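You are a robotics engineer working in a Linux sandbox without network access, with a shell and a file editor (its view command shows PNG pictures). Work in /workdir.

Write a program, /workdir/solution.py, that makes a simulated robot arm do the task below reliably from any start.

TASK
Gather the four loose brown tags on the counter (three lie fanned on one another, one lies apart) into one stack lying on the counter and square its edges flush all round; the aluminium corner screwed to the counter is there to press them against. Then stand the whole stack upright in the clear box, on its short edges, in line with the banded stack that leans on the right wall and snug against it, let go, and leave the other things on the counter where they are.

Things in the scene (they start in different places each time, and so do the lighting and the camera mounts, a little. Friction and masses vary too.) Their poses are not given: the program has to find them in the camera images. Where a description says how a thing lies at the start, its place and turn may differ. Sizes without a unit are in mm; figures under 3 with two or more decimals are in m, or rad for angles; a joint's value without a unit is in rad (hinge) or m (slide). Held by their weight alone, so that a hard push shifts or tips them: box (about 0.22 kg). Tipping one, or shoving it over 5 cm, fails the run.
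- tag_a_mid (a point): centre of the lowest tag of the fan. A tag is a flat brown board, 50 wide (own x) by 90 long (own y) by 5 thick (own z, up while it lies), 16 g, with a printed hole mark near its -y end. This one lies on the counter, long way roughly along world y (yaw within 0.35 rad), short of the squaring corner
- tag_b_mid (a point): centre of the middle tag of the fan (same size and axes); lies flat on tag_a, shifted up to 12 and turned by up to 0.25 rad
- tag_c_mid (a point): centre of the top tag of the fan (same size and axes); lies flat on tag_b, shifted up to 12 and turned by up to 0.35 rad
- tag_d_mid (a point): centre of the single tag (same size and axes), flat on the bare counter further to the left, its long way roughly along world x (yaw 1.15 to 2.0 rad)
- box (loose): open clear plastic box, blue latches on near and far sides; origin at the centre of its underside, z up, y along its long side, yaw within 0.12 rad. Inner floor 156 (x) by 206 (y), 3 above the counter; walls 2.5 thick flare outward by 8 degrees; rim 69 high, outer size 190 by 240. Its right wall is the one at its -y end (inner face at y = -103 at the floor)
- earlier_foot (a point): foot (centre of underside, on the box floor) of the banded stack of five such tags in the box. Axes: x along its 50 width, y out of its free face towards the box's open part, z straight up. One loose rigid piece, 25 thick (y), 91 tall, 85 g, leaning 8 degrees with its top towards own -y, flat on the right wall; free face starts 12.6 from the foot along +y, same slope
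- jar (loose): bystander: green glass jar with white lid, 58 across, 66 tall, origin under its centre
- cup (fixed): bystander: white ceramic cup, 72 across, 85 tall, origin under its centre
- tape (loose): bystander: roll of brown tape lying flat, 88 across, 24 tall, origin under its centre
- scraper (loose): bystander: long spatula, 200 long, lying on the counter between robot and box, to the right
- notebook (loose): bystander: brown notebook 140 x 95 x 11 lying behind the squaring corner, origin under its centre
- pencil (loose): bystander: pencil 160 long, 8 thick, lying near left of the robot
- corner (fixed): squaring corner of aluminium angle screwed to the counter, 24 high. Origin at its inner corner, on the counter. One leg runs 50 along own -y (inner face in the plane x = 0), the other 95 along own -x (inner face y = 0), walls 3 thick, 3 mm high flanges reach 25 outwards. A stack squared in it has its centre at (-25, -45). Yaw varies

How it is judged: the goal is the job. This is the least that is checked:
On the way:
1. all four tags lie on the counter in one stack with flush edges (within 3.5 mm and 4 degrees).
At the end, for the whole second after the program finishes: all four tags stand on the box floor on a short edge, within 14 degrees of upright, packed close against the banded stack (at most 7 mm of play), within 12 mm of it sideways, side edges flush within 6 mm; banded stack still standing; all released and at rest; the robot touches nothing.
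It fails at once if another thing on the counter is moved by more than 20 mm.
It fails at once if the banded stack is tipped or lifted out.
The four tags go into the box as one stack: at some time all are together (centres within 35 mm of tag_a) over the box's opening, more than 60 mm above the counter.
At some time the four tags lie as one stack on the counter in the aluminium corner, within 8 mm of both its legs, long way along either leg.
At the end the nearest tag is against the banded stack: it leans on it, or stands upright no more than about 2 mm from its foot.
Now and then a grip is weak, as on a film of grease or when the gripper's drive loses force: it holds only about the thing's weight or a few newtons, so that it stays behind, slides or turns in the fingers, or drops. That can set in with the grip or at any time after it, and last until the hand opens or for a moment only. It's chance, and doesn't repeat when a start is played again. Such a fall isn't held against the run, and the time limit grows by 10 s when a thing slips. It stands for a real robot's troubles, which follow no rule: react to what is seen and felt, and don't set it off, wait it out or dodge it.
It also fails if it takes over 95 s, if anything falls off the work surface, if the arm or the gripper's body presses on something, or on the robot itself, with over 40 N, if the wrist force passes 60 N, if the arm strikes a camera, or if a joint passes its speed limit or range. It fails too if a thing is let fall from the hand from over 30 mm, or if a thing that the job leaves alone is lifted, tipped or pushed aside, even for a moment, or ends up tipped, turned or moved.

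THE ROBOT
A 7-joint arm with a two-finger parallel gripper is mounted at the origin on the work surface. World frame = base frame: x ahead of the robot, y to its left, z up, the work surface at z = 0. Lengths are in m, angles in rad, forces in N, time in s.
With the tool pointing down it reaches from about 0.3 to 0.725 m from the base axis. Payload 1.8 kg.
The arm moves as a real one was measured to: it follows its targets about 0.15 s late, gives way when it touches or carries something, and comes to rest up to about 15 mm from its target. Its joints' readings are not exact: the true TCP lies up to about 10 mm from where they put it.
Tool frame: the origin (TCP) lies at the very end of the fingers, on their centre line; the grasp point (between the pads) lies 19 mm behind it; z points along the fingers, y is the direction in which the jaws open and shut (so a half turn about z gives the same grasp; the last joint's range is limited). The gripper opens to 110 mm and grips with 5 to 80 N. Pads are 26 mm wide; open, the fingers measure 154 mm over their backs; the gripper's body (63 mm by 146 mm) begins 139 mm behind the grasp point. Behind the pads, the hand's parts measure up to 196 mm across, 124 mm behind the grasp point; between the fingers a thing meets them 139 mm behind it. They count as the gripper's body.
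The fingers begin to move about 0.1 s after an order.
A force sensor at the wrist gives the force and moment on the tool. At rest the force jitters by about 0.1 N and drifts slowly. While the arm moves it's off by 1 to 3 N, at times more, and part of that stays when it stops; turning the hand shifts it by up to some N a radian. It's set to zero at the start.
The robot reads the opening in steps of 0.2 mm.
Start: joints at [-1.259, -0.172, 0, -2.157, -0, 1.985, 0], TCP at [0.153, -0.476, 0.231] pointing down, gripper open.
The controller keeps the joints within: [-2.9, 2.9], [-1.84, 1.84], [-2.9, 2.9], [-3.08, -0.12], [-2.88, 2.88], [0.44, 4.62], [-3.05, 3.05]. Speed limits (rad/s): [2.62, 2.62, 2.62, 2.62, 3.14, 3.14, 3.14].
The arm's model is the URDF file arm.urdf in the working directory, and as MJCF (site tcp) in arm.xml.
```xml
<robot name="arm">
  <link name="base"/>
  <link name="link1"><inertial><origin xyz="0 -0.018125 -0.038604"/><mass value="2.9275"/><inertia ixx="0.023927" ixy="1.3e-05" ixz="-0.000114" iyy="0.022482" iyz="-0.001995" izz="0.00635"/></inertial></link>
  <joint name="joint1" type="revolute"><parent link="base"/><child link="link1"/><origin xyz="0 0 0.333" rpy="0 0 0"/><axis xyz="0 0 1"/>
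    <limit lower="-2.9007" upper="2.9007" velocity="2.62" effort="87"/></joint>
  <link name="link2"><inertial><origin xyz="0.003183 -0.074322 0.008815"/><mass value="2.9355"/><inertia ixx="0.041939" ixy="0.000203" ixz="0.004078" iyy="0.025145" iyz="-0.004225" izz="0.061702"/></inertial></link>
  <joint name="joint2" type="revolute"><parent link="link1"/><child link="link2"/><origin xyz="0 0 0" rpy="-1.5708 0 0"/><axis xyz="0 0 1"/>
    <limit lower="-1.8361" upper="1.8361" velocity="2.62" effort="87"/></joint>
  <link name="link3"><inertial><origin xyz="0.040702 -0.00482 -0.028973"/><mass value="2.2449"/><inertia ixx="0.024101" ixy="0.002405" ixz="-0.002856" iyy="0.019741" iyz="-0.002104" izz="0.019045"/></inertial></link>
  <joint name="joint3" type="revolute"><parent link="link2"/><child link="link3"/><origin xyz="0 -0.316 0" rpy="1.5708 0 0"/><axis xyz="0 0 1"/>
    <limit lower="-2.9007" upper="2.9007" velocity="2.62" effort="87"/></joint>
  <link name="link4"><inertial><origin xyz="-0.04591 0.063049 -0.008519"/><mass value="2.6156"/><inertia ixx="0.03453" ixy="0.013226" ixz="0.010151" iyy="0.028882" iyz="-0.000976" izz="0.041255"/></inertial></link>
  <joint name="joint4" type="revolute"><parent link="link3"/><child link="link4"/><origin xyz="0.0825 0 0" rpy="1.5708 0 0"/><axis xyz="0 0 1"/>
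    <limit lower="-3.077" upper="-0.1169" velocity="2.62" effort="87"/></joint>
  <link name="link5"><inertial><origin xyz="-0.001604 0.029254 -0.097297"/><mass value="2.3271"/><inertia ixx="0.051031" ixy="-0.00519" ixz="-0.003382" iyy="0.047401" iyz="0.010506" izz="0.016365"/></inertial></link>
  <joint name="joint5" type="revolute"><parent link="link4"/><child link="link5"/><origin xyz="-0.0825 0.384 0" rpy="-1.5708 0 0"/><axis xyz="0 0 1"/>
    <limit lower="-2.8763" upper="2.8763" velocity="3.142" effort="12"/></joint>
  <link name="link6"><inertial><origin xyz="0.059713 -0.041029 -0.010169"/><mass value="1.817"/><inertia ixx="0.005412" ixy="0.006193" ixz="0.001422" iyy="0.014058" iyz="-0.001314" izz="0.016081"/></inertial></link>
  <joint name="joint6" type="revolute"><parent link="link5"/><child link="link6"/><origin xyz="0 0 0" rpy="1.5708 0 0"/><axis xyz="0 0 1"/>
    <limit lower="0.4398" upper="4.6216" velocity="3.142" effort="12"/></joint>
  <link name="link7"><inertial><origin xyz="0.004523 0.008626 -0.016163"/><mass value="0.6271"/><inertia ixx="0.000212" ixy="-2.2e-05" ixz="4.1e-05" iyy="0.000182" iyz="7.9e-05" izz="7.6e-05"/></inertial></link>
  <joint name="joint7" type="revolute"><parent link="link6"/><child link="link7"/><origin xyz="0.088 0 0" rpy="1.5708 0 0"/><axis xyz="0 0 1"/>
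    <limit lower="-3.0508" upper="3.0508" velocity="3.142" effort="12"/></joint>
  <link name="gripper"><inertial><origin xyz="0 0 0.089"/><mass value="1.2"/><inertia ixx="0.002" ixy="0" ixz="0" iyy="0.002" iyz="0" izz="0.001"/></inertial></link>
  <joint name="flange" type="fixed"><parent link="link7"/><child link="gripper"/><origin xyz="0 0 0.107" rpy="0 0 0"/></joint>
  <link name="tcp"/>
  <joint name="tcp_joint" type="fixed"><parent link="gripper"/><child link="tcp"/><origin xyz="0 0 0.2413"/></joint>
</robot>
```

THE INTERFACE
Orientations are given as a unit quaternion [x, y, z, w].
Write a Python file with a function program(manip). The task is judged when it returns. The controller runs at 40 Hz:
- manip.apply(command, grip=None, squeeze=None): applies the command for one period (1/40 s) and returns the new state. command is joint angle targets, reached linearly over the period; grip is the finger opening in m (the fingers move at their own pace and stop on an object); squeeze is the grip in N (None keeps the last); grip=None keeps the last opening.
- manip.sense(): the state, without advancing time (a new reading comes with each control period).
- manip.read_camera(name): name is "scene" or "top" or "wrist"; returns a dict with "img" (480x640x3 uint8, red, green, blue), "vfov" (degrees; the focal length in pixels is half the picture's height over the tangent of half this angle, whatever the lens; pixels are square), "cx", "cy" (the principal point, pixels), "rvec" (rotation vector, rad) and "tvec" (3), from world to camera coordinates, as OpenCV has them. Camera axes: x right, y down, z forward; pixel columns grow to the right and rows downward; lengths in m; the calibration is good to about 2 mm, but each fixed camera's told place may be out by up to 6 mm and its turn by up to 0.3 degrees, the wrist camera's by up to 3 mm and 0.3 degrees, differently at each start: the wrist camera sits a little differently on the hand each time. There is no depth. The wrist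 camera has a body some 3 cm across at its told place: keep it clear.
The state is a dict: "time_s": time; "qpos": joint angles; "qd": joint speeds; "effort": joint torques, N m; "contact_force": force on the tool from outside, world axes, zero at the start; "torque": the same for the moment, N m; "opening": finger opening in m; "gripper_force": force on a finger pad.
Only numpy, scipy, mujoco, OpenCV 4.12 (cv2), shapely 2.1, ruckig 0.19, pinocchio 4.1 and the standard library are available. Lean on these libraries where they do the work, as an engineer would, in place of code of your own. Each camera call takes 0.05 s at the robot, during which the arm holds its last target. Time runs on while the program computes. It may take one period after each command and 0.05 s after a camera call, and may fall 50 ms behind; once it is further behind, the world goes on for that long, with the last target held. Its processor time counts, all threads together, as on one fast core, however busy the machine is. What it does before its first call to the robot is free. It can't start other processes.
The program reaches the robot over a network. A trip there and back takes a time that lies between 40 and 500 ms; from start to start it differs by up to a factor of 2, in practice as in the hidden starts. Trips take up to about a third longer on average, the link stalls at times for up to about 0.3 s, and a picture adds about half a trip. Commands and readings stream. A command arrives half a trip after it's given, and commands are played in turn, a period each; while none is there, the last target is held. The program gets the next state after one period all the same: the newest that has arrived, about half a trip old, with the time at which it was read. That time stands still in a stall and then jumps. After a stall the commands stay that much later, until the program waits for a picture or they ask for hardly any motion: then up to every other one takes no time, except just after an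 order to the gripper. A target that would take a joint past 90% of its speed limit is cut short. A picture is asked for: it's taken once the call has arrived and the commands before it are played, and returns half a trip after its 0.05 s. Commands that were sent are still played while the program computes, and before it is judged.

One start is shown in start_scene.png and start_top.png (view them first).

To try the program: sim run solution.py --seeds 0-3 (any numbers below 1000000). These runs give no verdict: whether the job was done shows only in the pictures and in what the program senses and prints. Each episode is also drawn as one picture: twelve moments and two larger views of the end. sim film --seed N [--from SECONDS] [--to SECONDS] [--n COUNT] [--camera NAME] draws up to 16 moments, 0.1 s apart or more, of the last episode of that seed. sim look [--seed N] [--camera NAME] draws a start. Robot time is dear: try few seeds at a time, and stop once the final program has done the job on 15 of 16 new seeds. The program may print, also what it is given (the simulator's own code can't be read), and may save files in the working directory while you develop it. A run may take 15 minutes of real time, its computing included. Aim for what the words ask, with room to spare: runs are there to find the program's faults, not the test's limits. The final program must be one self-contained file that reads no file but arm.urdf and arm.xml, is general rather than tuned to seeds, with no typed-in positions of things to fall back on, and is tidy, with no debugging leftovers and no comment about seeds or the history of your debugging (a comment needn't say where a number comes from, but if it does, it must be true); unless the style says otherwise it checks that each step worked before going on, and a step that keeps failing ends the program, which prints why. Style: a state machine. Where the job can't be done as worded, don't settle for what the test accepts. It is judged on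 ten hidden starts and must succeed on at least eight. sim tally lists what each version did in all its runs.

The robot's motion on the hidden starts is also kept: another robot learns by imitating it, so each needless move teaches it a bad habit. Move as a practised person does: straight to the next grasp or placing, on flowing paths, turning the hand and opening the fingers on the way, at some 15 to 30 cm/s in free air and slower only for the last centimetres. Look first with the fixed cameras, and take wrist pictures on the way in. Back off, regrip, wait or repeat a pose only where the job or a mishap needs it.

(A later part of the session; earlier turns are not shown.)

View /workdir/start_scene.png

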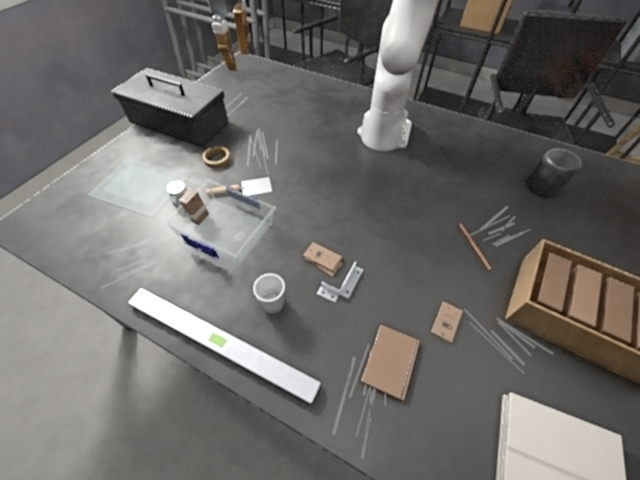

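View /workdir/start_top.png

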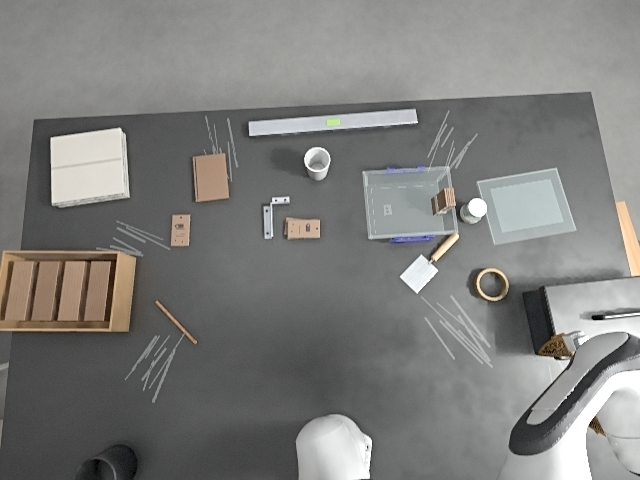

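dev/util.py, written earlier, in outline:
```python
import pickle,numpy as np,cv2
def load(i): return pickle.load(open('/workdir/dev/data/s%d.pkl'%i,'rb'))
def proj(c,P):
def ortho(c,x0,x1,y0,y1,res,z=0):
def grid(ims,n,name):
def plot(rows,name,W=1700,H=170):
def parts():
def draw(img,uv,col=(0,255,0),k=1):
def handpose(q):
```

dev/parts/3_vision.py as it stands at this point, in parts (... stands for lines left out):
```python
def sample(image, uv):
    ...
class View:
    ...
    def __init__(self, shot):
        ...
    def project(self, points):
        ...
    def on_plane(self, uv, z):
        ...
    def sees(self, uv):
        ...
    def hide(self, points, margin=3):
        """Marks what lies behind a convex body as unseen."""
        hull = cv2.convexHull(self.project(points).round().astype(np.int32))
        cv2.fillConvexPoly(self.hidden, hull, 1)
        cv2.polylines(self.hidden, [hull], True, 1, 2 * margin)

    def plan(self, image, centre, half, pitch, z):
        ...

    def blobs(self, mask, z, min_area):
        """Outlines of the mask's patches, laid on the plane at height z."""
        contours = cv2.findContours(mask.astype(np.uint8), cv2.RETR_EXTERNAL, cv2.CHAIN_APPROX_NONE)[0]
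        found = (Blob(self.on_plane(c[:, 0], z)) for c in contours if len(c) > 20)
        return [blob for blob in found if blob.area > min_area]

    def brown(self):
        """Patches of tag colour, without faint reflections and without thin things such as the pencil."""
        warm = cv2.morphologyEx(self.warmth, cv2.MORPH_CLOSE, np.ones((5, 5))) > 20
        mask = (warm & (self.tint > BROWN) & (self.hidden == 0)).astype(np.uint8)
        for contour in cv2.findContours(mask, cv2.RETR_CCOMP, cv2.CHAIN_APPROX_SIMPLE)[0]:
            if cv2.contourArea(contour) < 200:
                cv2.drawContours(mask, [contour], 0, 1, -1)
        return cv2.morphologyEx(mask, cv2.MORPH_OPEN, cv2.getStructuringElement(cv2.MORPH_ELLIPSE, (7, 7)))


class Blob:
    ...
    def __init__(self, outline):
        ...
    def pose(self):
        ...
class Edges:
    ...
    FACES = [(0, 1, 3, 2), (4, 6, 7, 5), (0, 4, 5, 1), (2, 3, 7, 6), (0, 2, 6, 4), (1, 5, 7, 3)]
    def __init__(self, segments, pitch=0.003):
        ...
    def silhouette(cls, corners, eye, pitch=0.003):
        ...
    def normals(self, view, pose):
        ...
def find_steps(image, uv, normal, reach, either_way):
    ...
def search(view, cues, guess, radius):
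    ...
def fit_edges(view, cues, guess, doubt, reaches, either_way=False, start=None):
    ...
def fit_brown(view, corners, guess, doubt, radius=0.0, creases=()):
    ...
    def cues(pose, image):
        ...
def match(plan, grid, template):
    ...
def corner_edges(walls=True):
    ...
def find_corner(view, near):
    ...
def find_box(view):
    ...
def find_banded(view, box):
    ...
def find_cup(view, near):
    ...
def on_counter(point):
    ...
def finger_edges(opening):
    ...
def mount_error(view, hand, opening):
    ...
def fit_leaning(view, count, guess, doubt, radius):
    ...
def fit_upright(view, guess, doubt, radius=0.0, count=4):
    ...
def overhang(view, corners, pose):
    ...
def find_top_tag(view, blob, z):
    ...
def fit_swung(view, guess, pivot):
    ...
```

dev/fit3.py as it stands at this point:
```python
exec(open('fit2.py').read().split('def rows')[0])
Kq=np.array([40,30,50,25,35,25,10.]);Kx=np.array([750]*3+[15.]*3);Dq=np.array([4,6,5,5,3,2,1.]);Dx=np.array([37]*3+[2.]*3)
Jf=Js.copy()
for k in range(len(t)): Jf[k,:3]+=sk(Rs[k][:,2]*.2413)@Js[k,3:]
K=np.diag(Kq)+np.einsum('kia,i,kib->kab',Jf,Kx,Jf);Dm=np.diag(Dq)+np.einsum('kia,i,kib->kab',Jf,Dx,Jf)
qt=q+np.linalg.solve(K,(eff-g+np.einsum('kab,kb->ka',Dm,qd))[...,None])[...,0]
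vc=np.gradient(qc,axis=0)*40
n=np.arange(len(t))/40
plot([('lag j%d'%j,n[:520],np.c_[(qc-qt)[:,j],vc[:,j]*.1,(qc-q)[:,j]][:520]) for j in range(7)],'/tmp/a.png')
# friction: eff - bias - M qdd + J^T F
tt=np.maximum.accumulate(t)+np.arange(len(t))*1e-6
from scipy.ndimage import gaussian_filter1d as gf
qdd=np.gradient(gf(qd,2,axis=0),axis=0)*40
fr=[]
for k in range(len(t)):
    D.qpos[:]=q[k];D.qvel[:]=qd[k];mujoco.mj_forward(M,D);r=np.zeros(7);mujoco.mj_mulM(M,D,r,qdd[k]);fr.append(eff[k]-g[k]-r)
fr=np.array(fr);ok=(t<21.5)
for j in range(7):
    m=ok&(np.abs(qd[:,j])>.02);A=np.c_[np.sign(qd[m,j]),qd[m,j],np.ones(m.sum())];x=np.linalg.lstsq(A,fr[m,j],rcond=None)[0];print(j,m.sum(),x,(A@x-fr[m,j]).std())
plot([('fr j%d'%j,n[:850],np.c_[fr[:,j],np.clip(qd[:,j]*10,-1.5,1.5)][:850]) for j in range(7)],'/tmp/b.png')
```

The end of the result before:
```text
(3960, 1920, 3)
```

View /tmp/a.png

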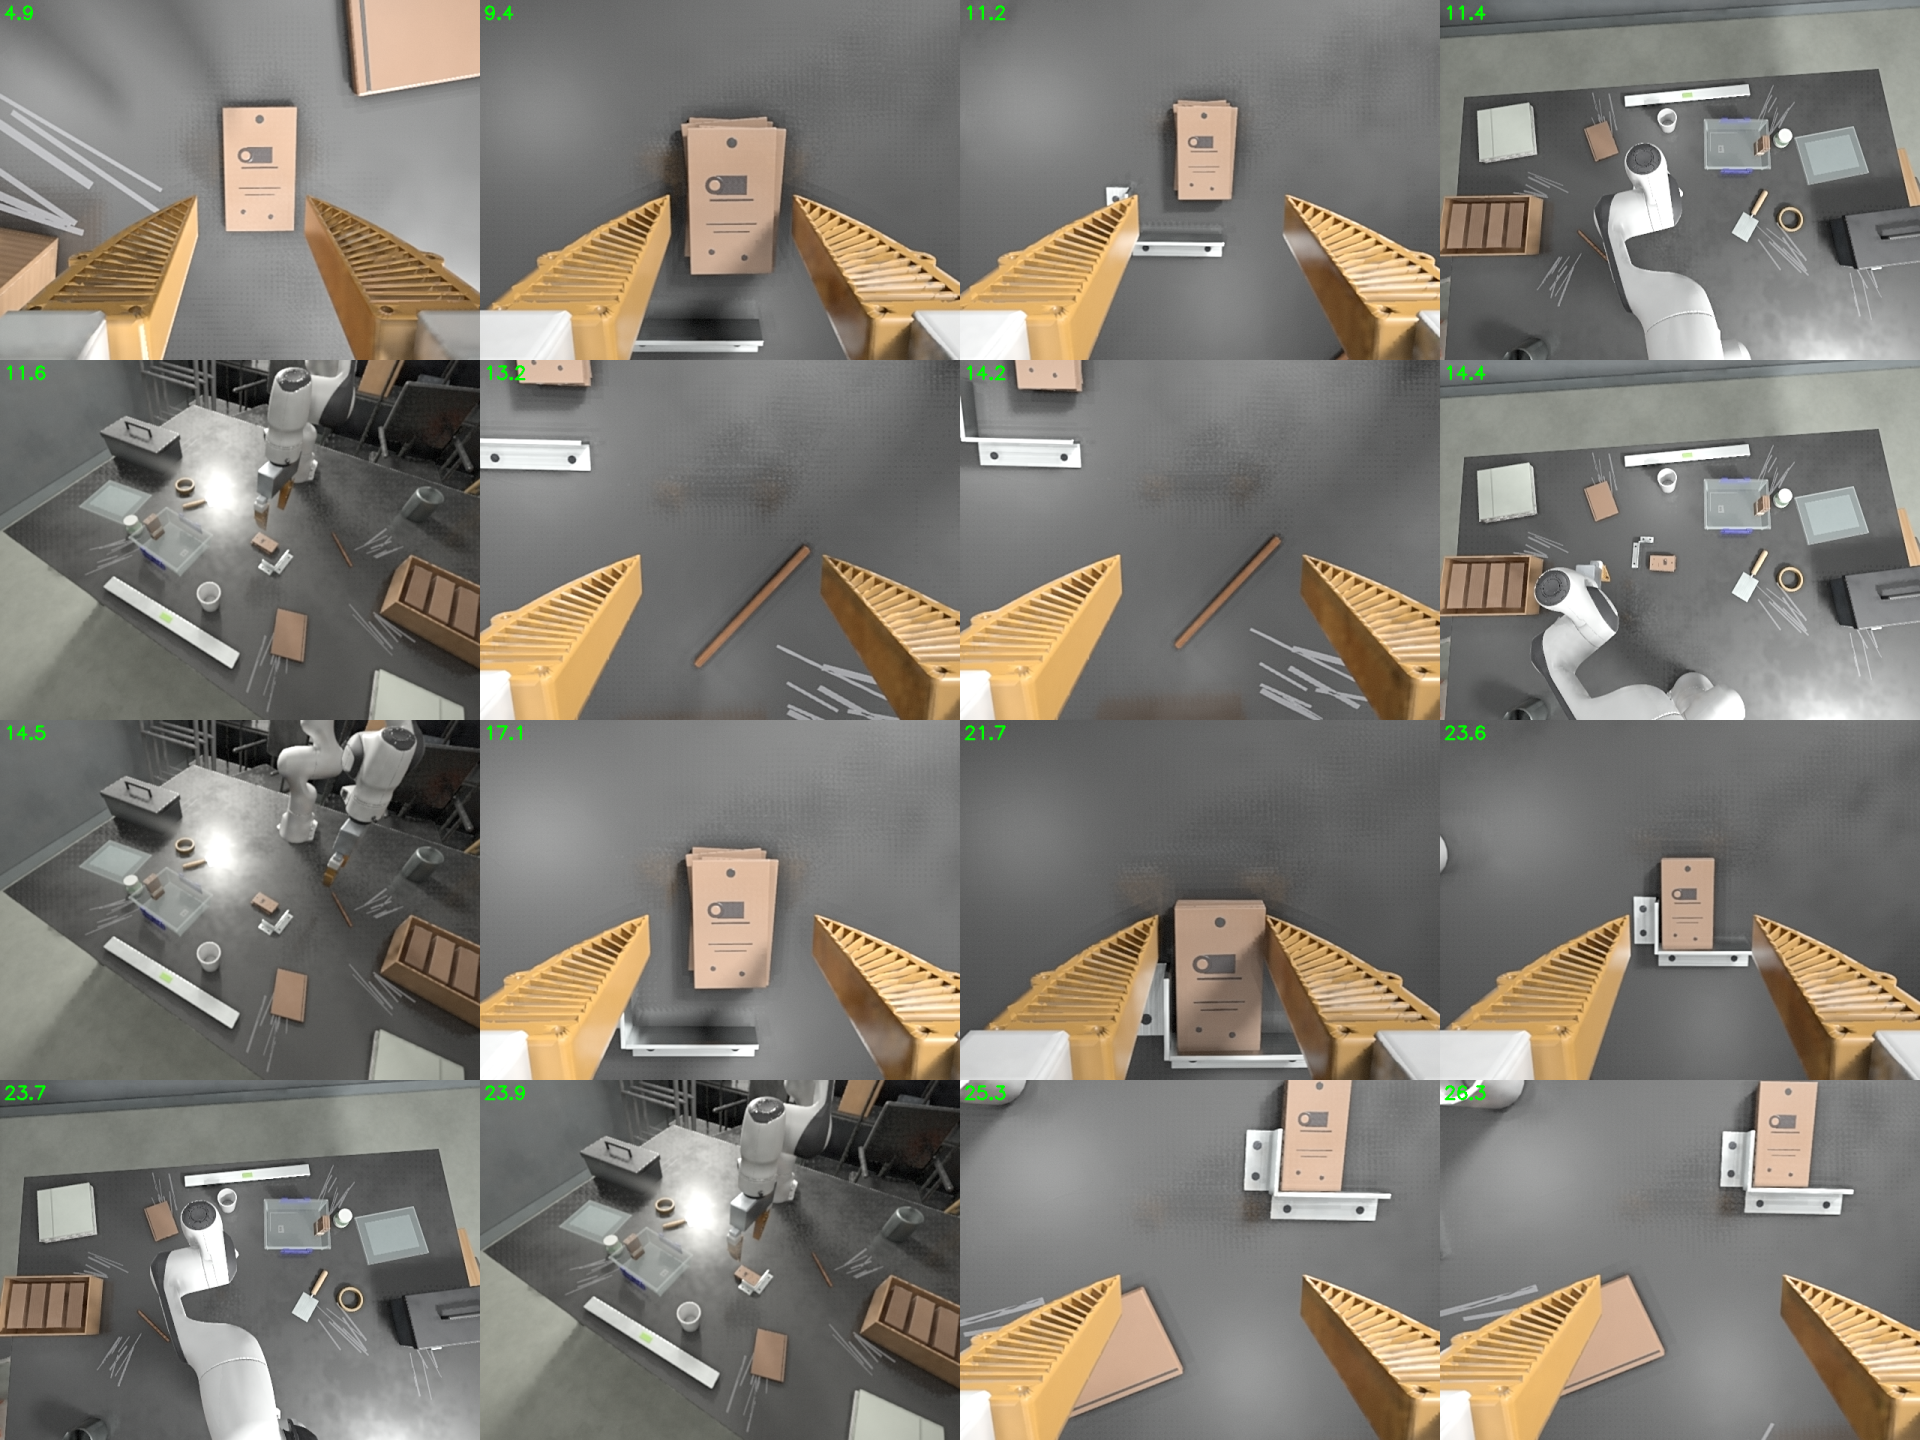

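```bash
cd /workdir/dev; cat > replay.py <<'P'
from util import *
import os,time
os.chdir('/workdir')
exec(parts())
class Fake:
    def __init__(s,pics): s.pics=pics;s.i=0;s.st=pics[1]['s']
    def sense(s): return s.st
    def read_camera(s,n):
        p=s.pics[s.i];s.i+=1;s.st=p['s'];assert p['name']==n,(p['name'],n);return p
def job(sd):
    log,pics=pickle.load(open('dev/data/r%s.pkl'%sd,'rb'))
    f=Fake(pics);j=Job(f);j.survey();j.arm.follow=lambda *a,**k:False
    j.approach();return j,f,pics,log
def pic(j,i):
    j.manip.i=i;return j.look(j.manip.pics[i]['name'])
def overlay(v,blobs=()):
    im=v.rgb.astype(np.uint8).copy();im[v.hidden>0]=im[v.hidden>0]//2+np.uint8([0,0,110])
    for b in blobs: draw(im,v.project(b.outline[::3]))
    return im
P
cat > t3.py <<'P'
from replay import *
ims=[]
for sd,ii in ((12,(3,4,5,6,13,14)),(13,(3,4,5,6)),(14,(3,4))):
    j,f,pics,log=job(sd)
    print([(len(c),c[:,:2].mean(0),c[:,2].max()) for c in j.clutter])
    for i in ii:
        v=pic(j,i);b=j.tags_in(v);ims.append(cv2.resize(overlay(v,b),None,fx=.75,fy=.75));print(i,pics[i]['s']['opening'])
grid(ims,4,'/tmp/a.png')
P
python t3.py
```

View /tmp/a.png

```text
   tag [ 0.007  -0.0057  0.0018  0.0119 -0.    ] 1.0 Grip(ahead=0.01, yaw=0, span=0.05)
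[(194, array([ 0.3667, -0.3887]), np.float64(0.024999999999999894)), (830, array([0.4303, 0.7182]), np.float64(0.1349999999999999)), (142, array([ 0.4381, -0.2827]), np.float64(0.025000000000000116)), (346, array([ 0.486 , -0.8594]), np.float64(0.025000000000000116)), (282, array([0.7261, 0.302 ]), np.float64(0.025000000000000116))]
3 0.079218
4 0.106765
5 0.109862
6 0.110025
13 0.10106
14 0.109699
   tag [ 0.0032 -0.0054  0.0011  0.011  -0.    ] 1.0 Grip(ahead=0.01, yaw=0, span=0.05)
[(136, array([ 0.4396, -0.3118]), np.float64(0.024999999999999894)), (818, array([0.4303, 0.7231]), np.float64(0.1349999999999999)), (364, array([ 0.4987, -0.8651]), np.float64(0.025000000000000116)), (258, array([0.7313, 0.3042]), np.float64(0.025000000000000116))]
3 0.078892
4 0.105298
5 0.109699
6 0.110025
   tag [ 0.0108 -0.0055  0.001   0.0184 -0.    ] 1.0 Grip(ahead=0.01, yaw=0, span=0.05)
[(138, array([ 0.4025, -0.427 ]), np.float64(0.024999999999999894)), (134, array([ 0.4187, -0.2893]), np.float64(0.024999999999999894)), (806, array([0.4236, 0.7172]), np.float64(0.1349999999999999)), (370, array([ 0.4917, -0.8659]), np.float64(0.025000000000000116)), (270, array([0.7428, 0.281 ]), np.float64(0.025000000000000116)), (2610, array([1.0888, 0.0197]), np.float64(0.13500000000000012))]
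3 0.078403
4 0.106113
```

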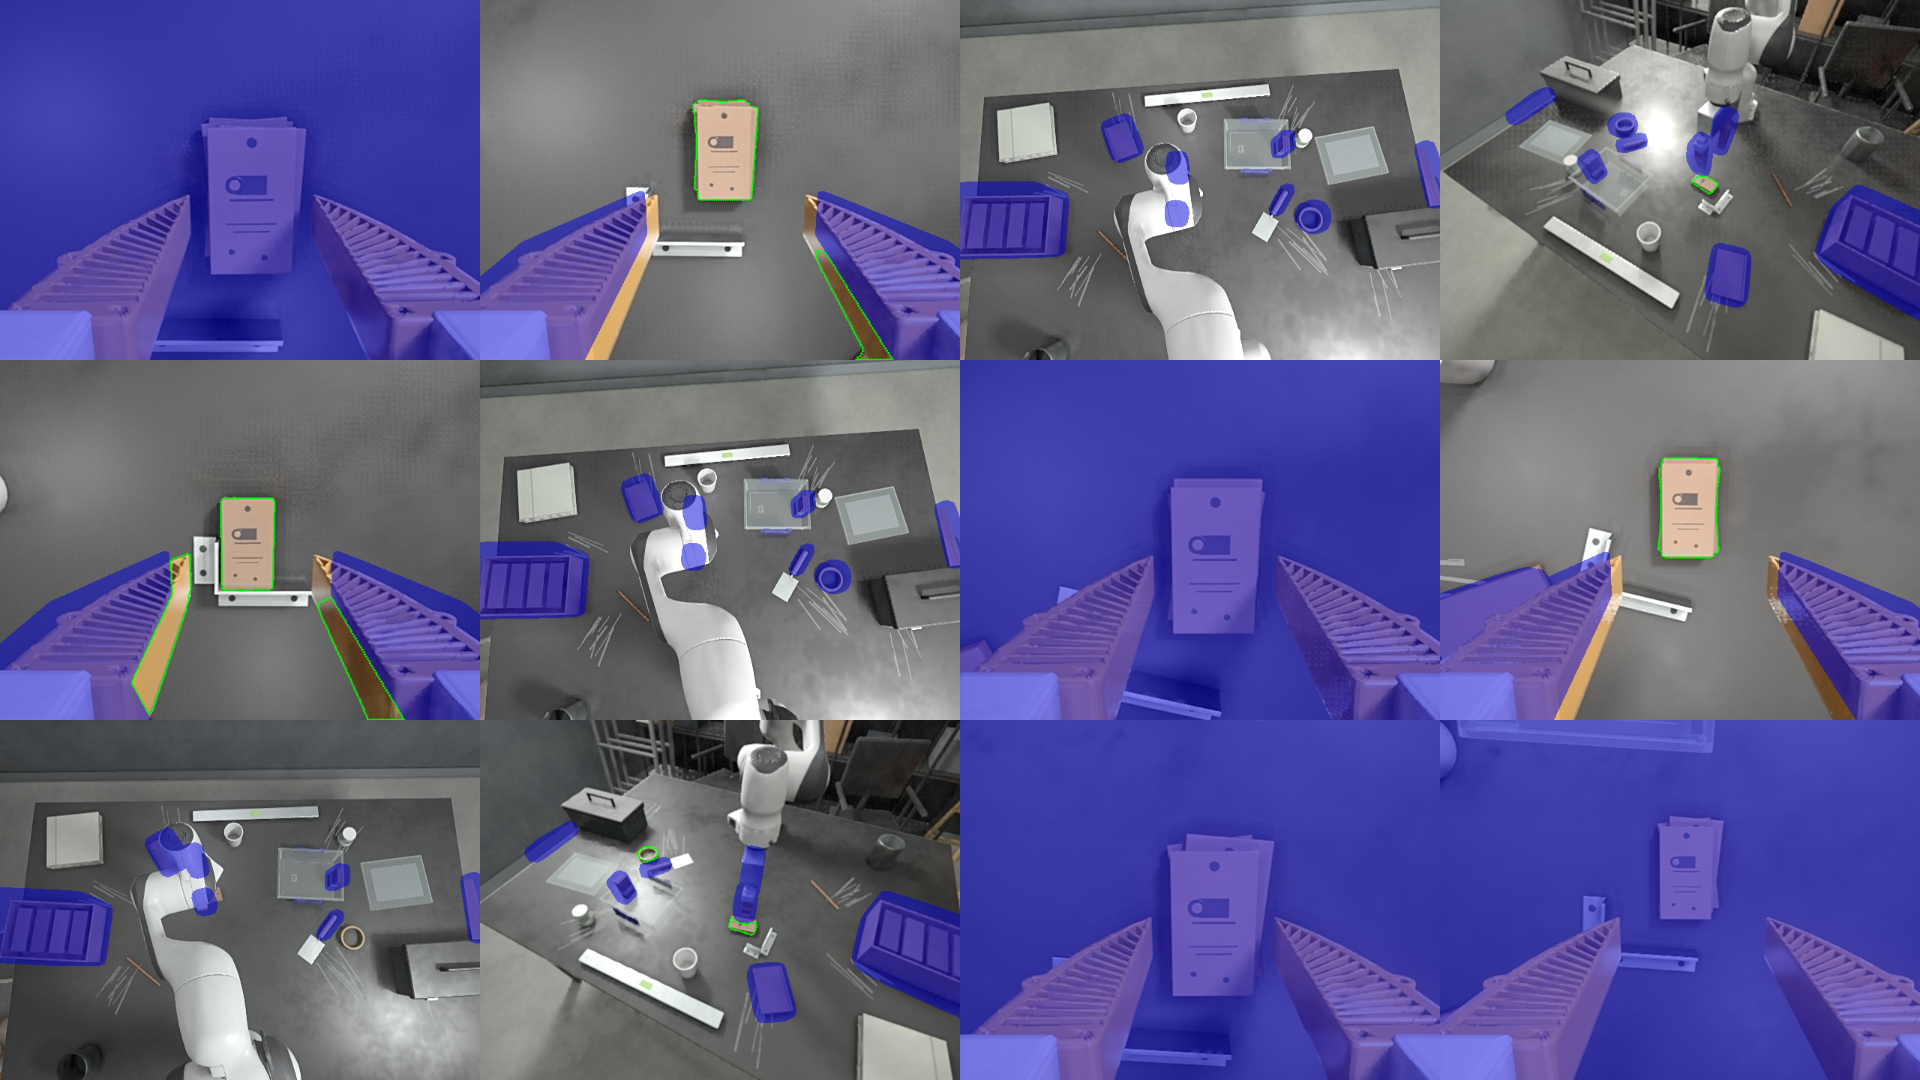

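```bash
cd /workdir/dev; python - <<'P'
import re
p='parts/3_vision.py';s=open(p).read()
s=s.replace('''        hull = cv2.convexHull(self.project(points).round().astype(np.int32))
        cv2.fillConvexPoly(self.hidden, hull, 1)
        cv2.polylines(self.hidden, [hull], True, 1, 2 * margin)
''','''        in_front = points[(points - self.eye) @ self.axes[2] > 0.04]
        if len(in_front):
            hull = cv2.convexHull(self.project(in_front).round().astype(np.int32))
            cv2.fillConvexPoly(self.hidden, hull, 1)
            cv2.polylines(self.hidden, [hull], True, 1, 2 * margin)
''')
s=s.replace('''    def brown(self):
        """Patches of tag colour, without faint reflections and without thin things such as the pencil."""
        warm = cv2.morphologyEx(self.warmth, cv2.MORPH_CLOSE, np.ones((5, 5))) > 20
        mask = (warm & (self.tint > BROWN) & (self.hidden == 0)).astype(np.uint8)
''','''    def warm(self):
        """Everything of about tag colour, without faint reflections."""
        strong = cv2.morphologyEx(self.warmth, cv2.MORPH_CLOSE, np.ones((5, 5))) > 20
        return (strong & (self.tint > BROWN) & (self.hidden == 0)).astype(np.uint8)

    def brown(self):
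        """Patches of tag colour, with their print filled in and without thin things such as the pencil."""
        mask = self.warm()
''')
open(p,'w').write(s)
P
cat > t4.py <<'P'
from replay import *
ims=[]
for i in range(20):
    d=load(i);v=View(d['top'])
    bl=v.blobs(cv2.morphologyEx(v.warm(),cv2.MORPH_CLOSE,np.ones((5,5))),.005,2e-4)
    ims.append(overlay(v,bl)[110:390,40:560])
grid(ims,4,'/tmp/a.png')
j,f,pics,log=job(12)
ims=[]
c=None
for i,p in enumerate(pics):
    if p['name']=='wrist' and any(abs(p['s']['time_s']-t)<.35 for t in (9.4,17.1,21.7,29,41.9,49.2)):
        v=pic(j,i);cues=[(corner_edges(),v.light)]
        if c is None: c=j.corner.copy();c[2]=0.0019;c=search(v,cues,c,.01)
        c,su=fit_edges(v,cues,c,[.003,.003,.0005,.03,FIXED],(5,3,2))
        sq=at(c,-.025,-.045,0);st,s2=fit_brown(v,tag_block(4),sq,[.003,.003,.001,.03,FIXED],.006)
        print(p['s']['time_s'],c,su,to_local(sq,st[:3]),st[3]-sq[3],s2,to_local(c,j.arm.measured()[:3]),to_local(c,v.eye))
        im=cv2.resize(p['img'],None,fx=2,fy=2,interpolation=cv2.INTER_CUBIC);draw(im,v.project(to_world(c,corner_edges().points)),(255,0,0),2)
        draw(im,v.project(to_world(st,Edges.silhouette(tag_block(4),to_local(st,v.eye)).points)),(0,255,0),2)
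        ims.append(im[300:960,300:940])
grid(ims,3,'/tmp/b.png')
P
python t4.py
```

View /tmp/a.png

View /tmp/b.png

```text
   tag [ 0.007  -0.0057  0.0018  0.0119 -0.    ] 1.0 Grip(ahead=0.01, yaw=0, span=0.05)
9.4167 [ 0.5504  0.1557  0.002  -0.0861  0.    ] 0.9402985074626866 [-0.0033  0.0009  0.0009] -0.024220376488242767 0.5 [-0.0741 -0.0808  0.0136] [-0.0682 -0.1598  0.2326]
17.1167 [ 0.5506  0.1548  0.0019 -0.0885  0.    ] 0.8674698795180723 [-0.0093  0.0028 -0.    ] -0.003199713128477541 0.35 [-0.0741 -0.0901  0.0425] [-0.0682 -0.1691  0.2619]
21.725 [ 0.5498  0.1541  0.0017 -0.0838  0.    ] 0.9176470588235294 [-0.004   0.0009 -0.0004] -0.004168390699998539 0.7311827956989247 [-0.0237 -0.0674  0.0009] [-0.0183 -0.146   0.2206]
29.0333 [ 0.5523  0.1535  0.0018 -0.0901  0.    ] 0.8360655737704918 [-0.0039 -0.0006  0.0005] -0.004637297470620028 0.7788461538461539 [-0.0274 -0.0444  0.0418] [-0.0212 -0.1231  0.2612]
41.8667 [ 0.5498  0.154   0.0017 -0.0845  0.    ] 0.9166666666666666 [-0.0024  0.0008 -0.0005] -0.0008354728569947567 0.7446808510638298 [-0.0224 -0.0682  0.0011] [-0.017  -0.147   0.2207]
49.3083 [ 0.5523  0.1535  0.0016 -0.0907  0.    ] 0.8362068965517241 [-0.0046  0.0004  0.0008] -0.011523278456304298 0.7596153846153846 [-0.0257 -0.0454  0.0422] [-0.0195 -0.1241  0.2616]
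```

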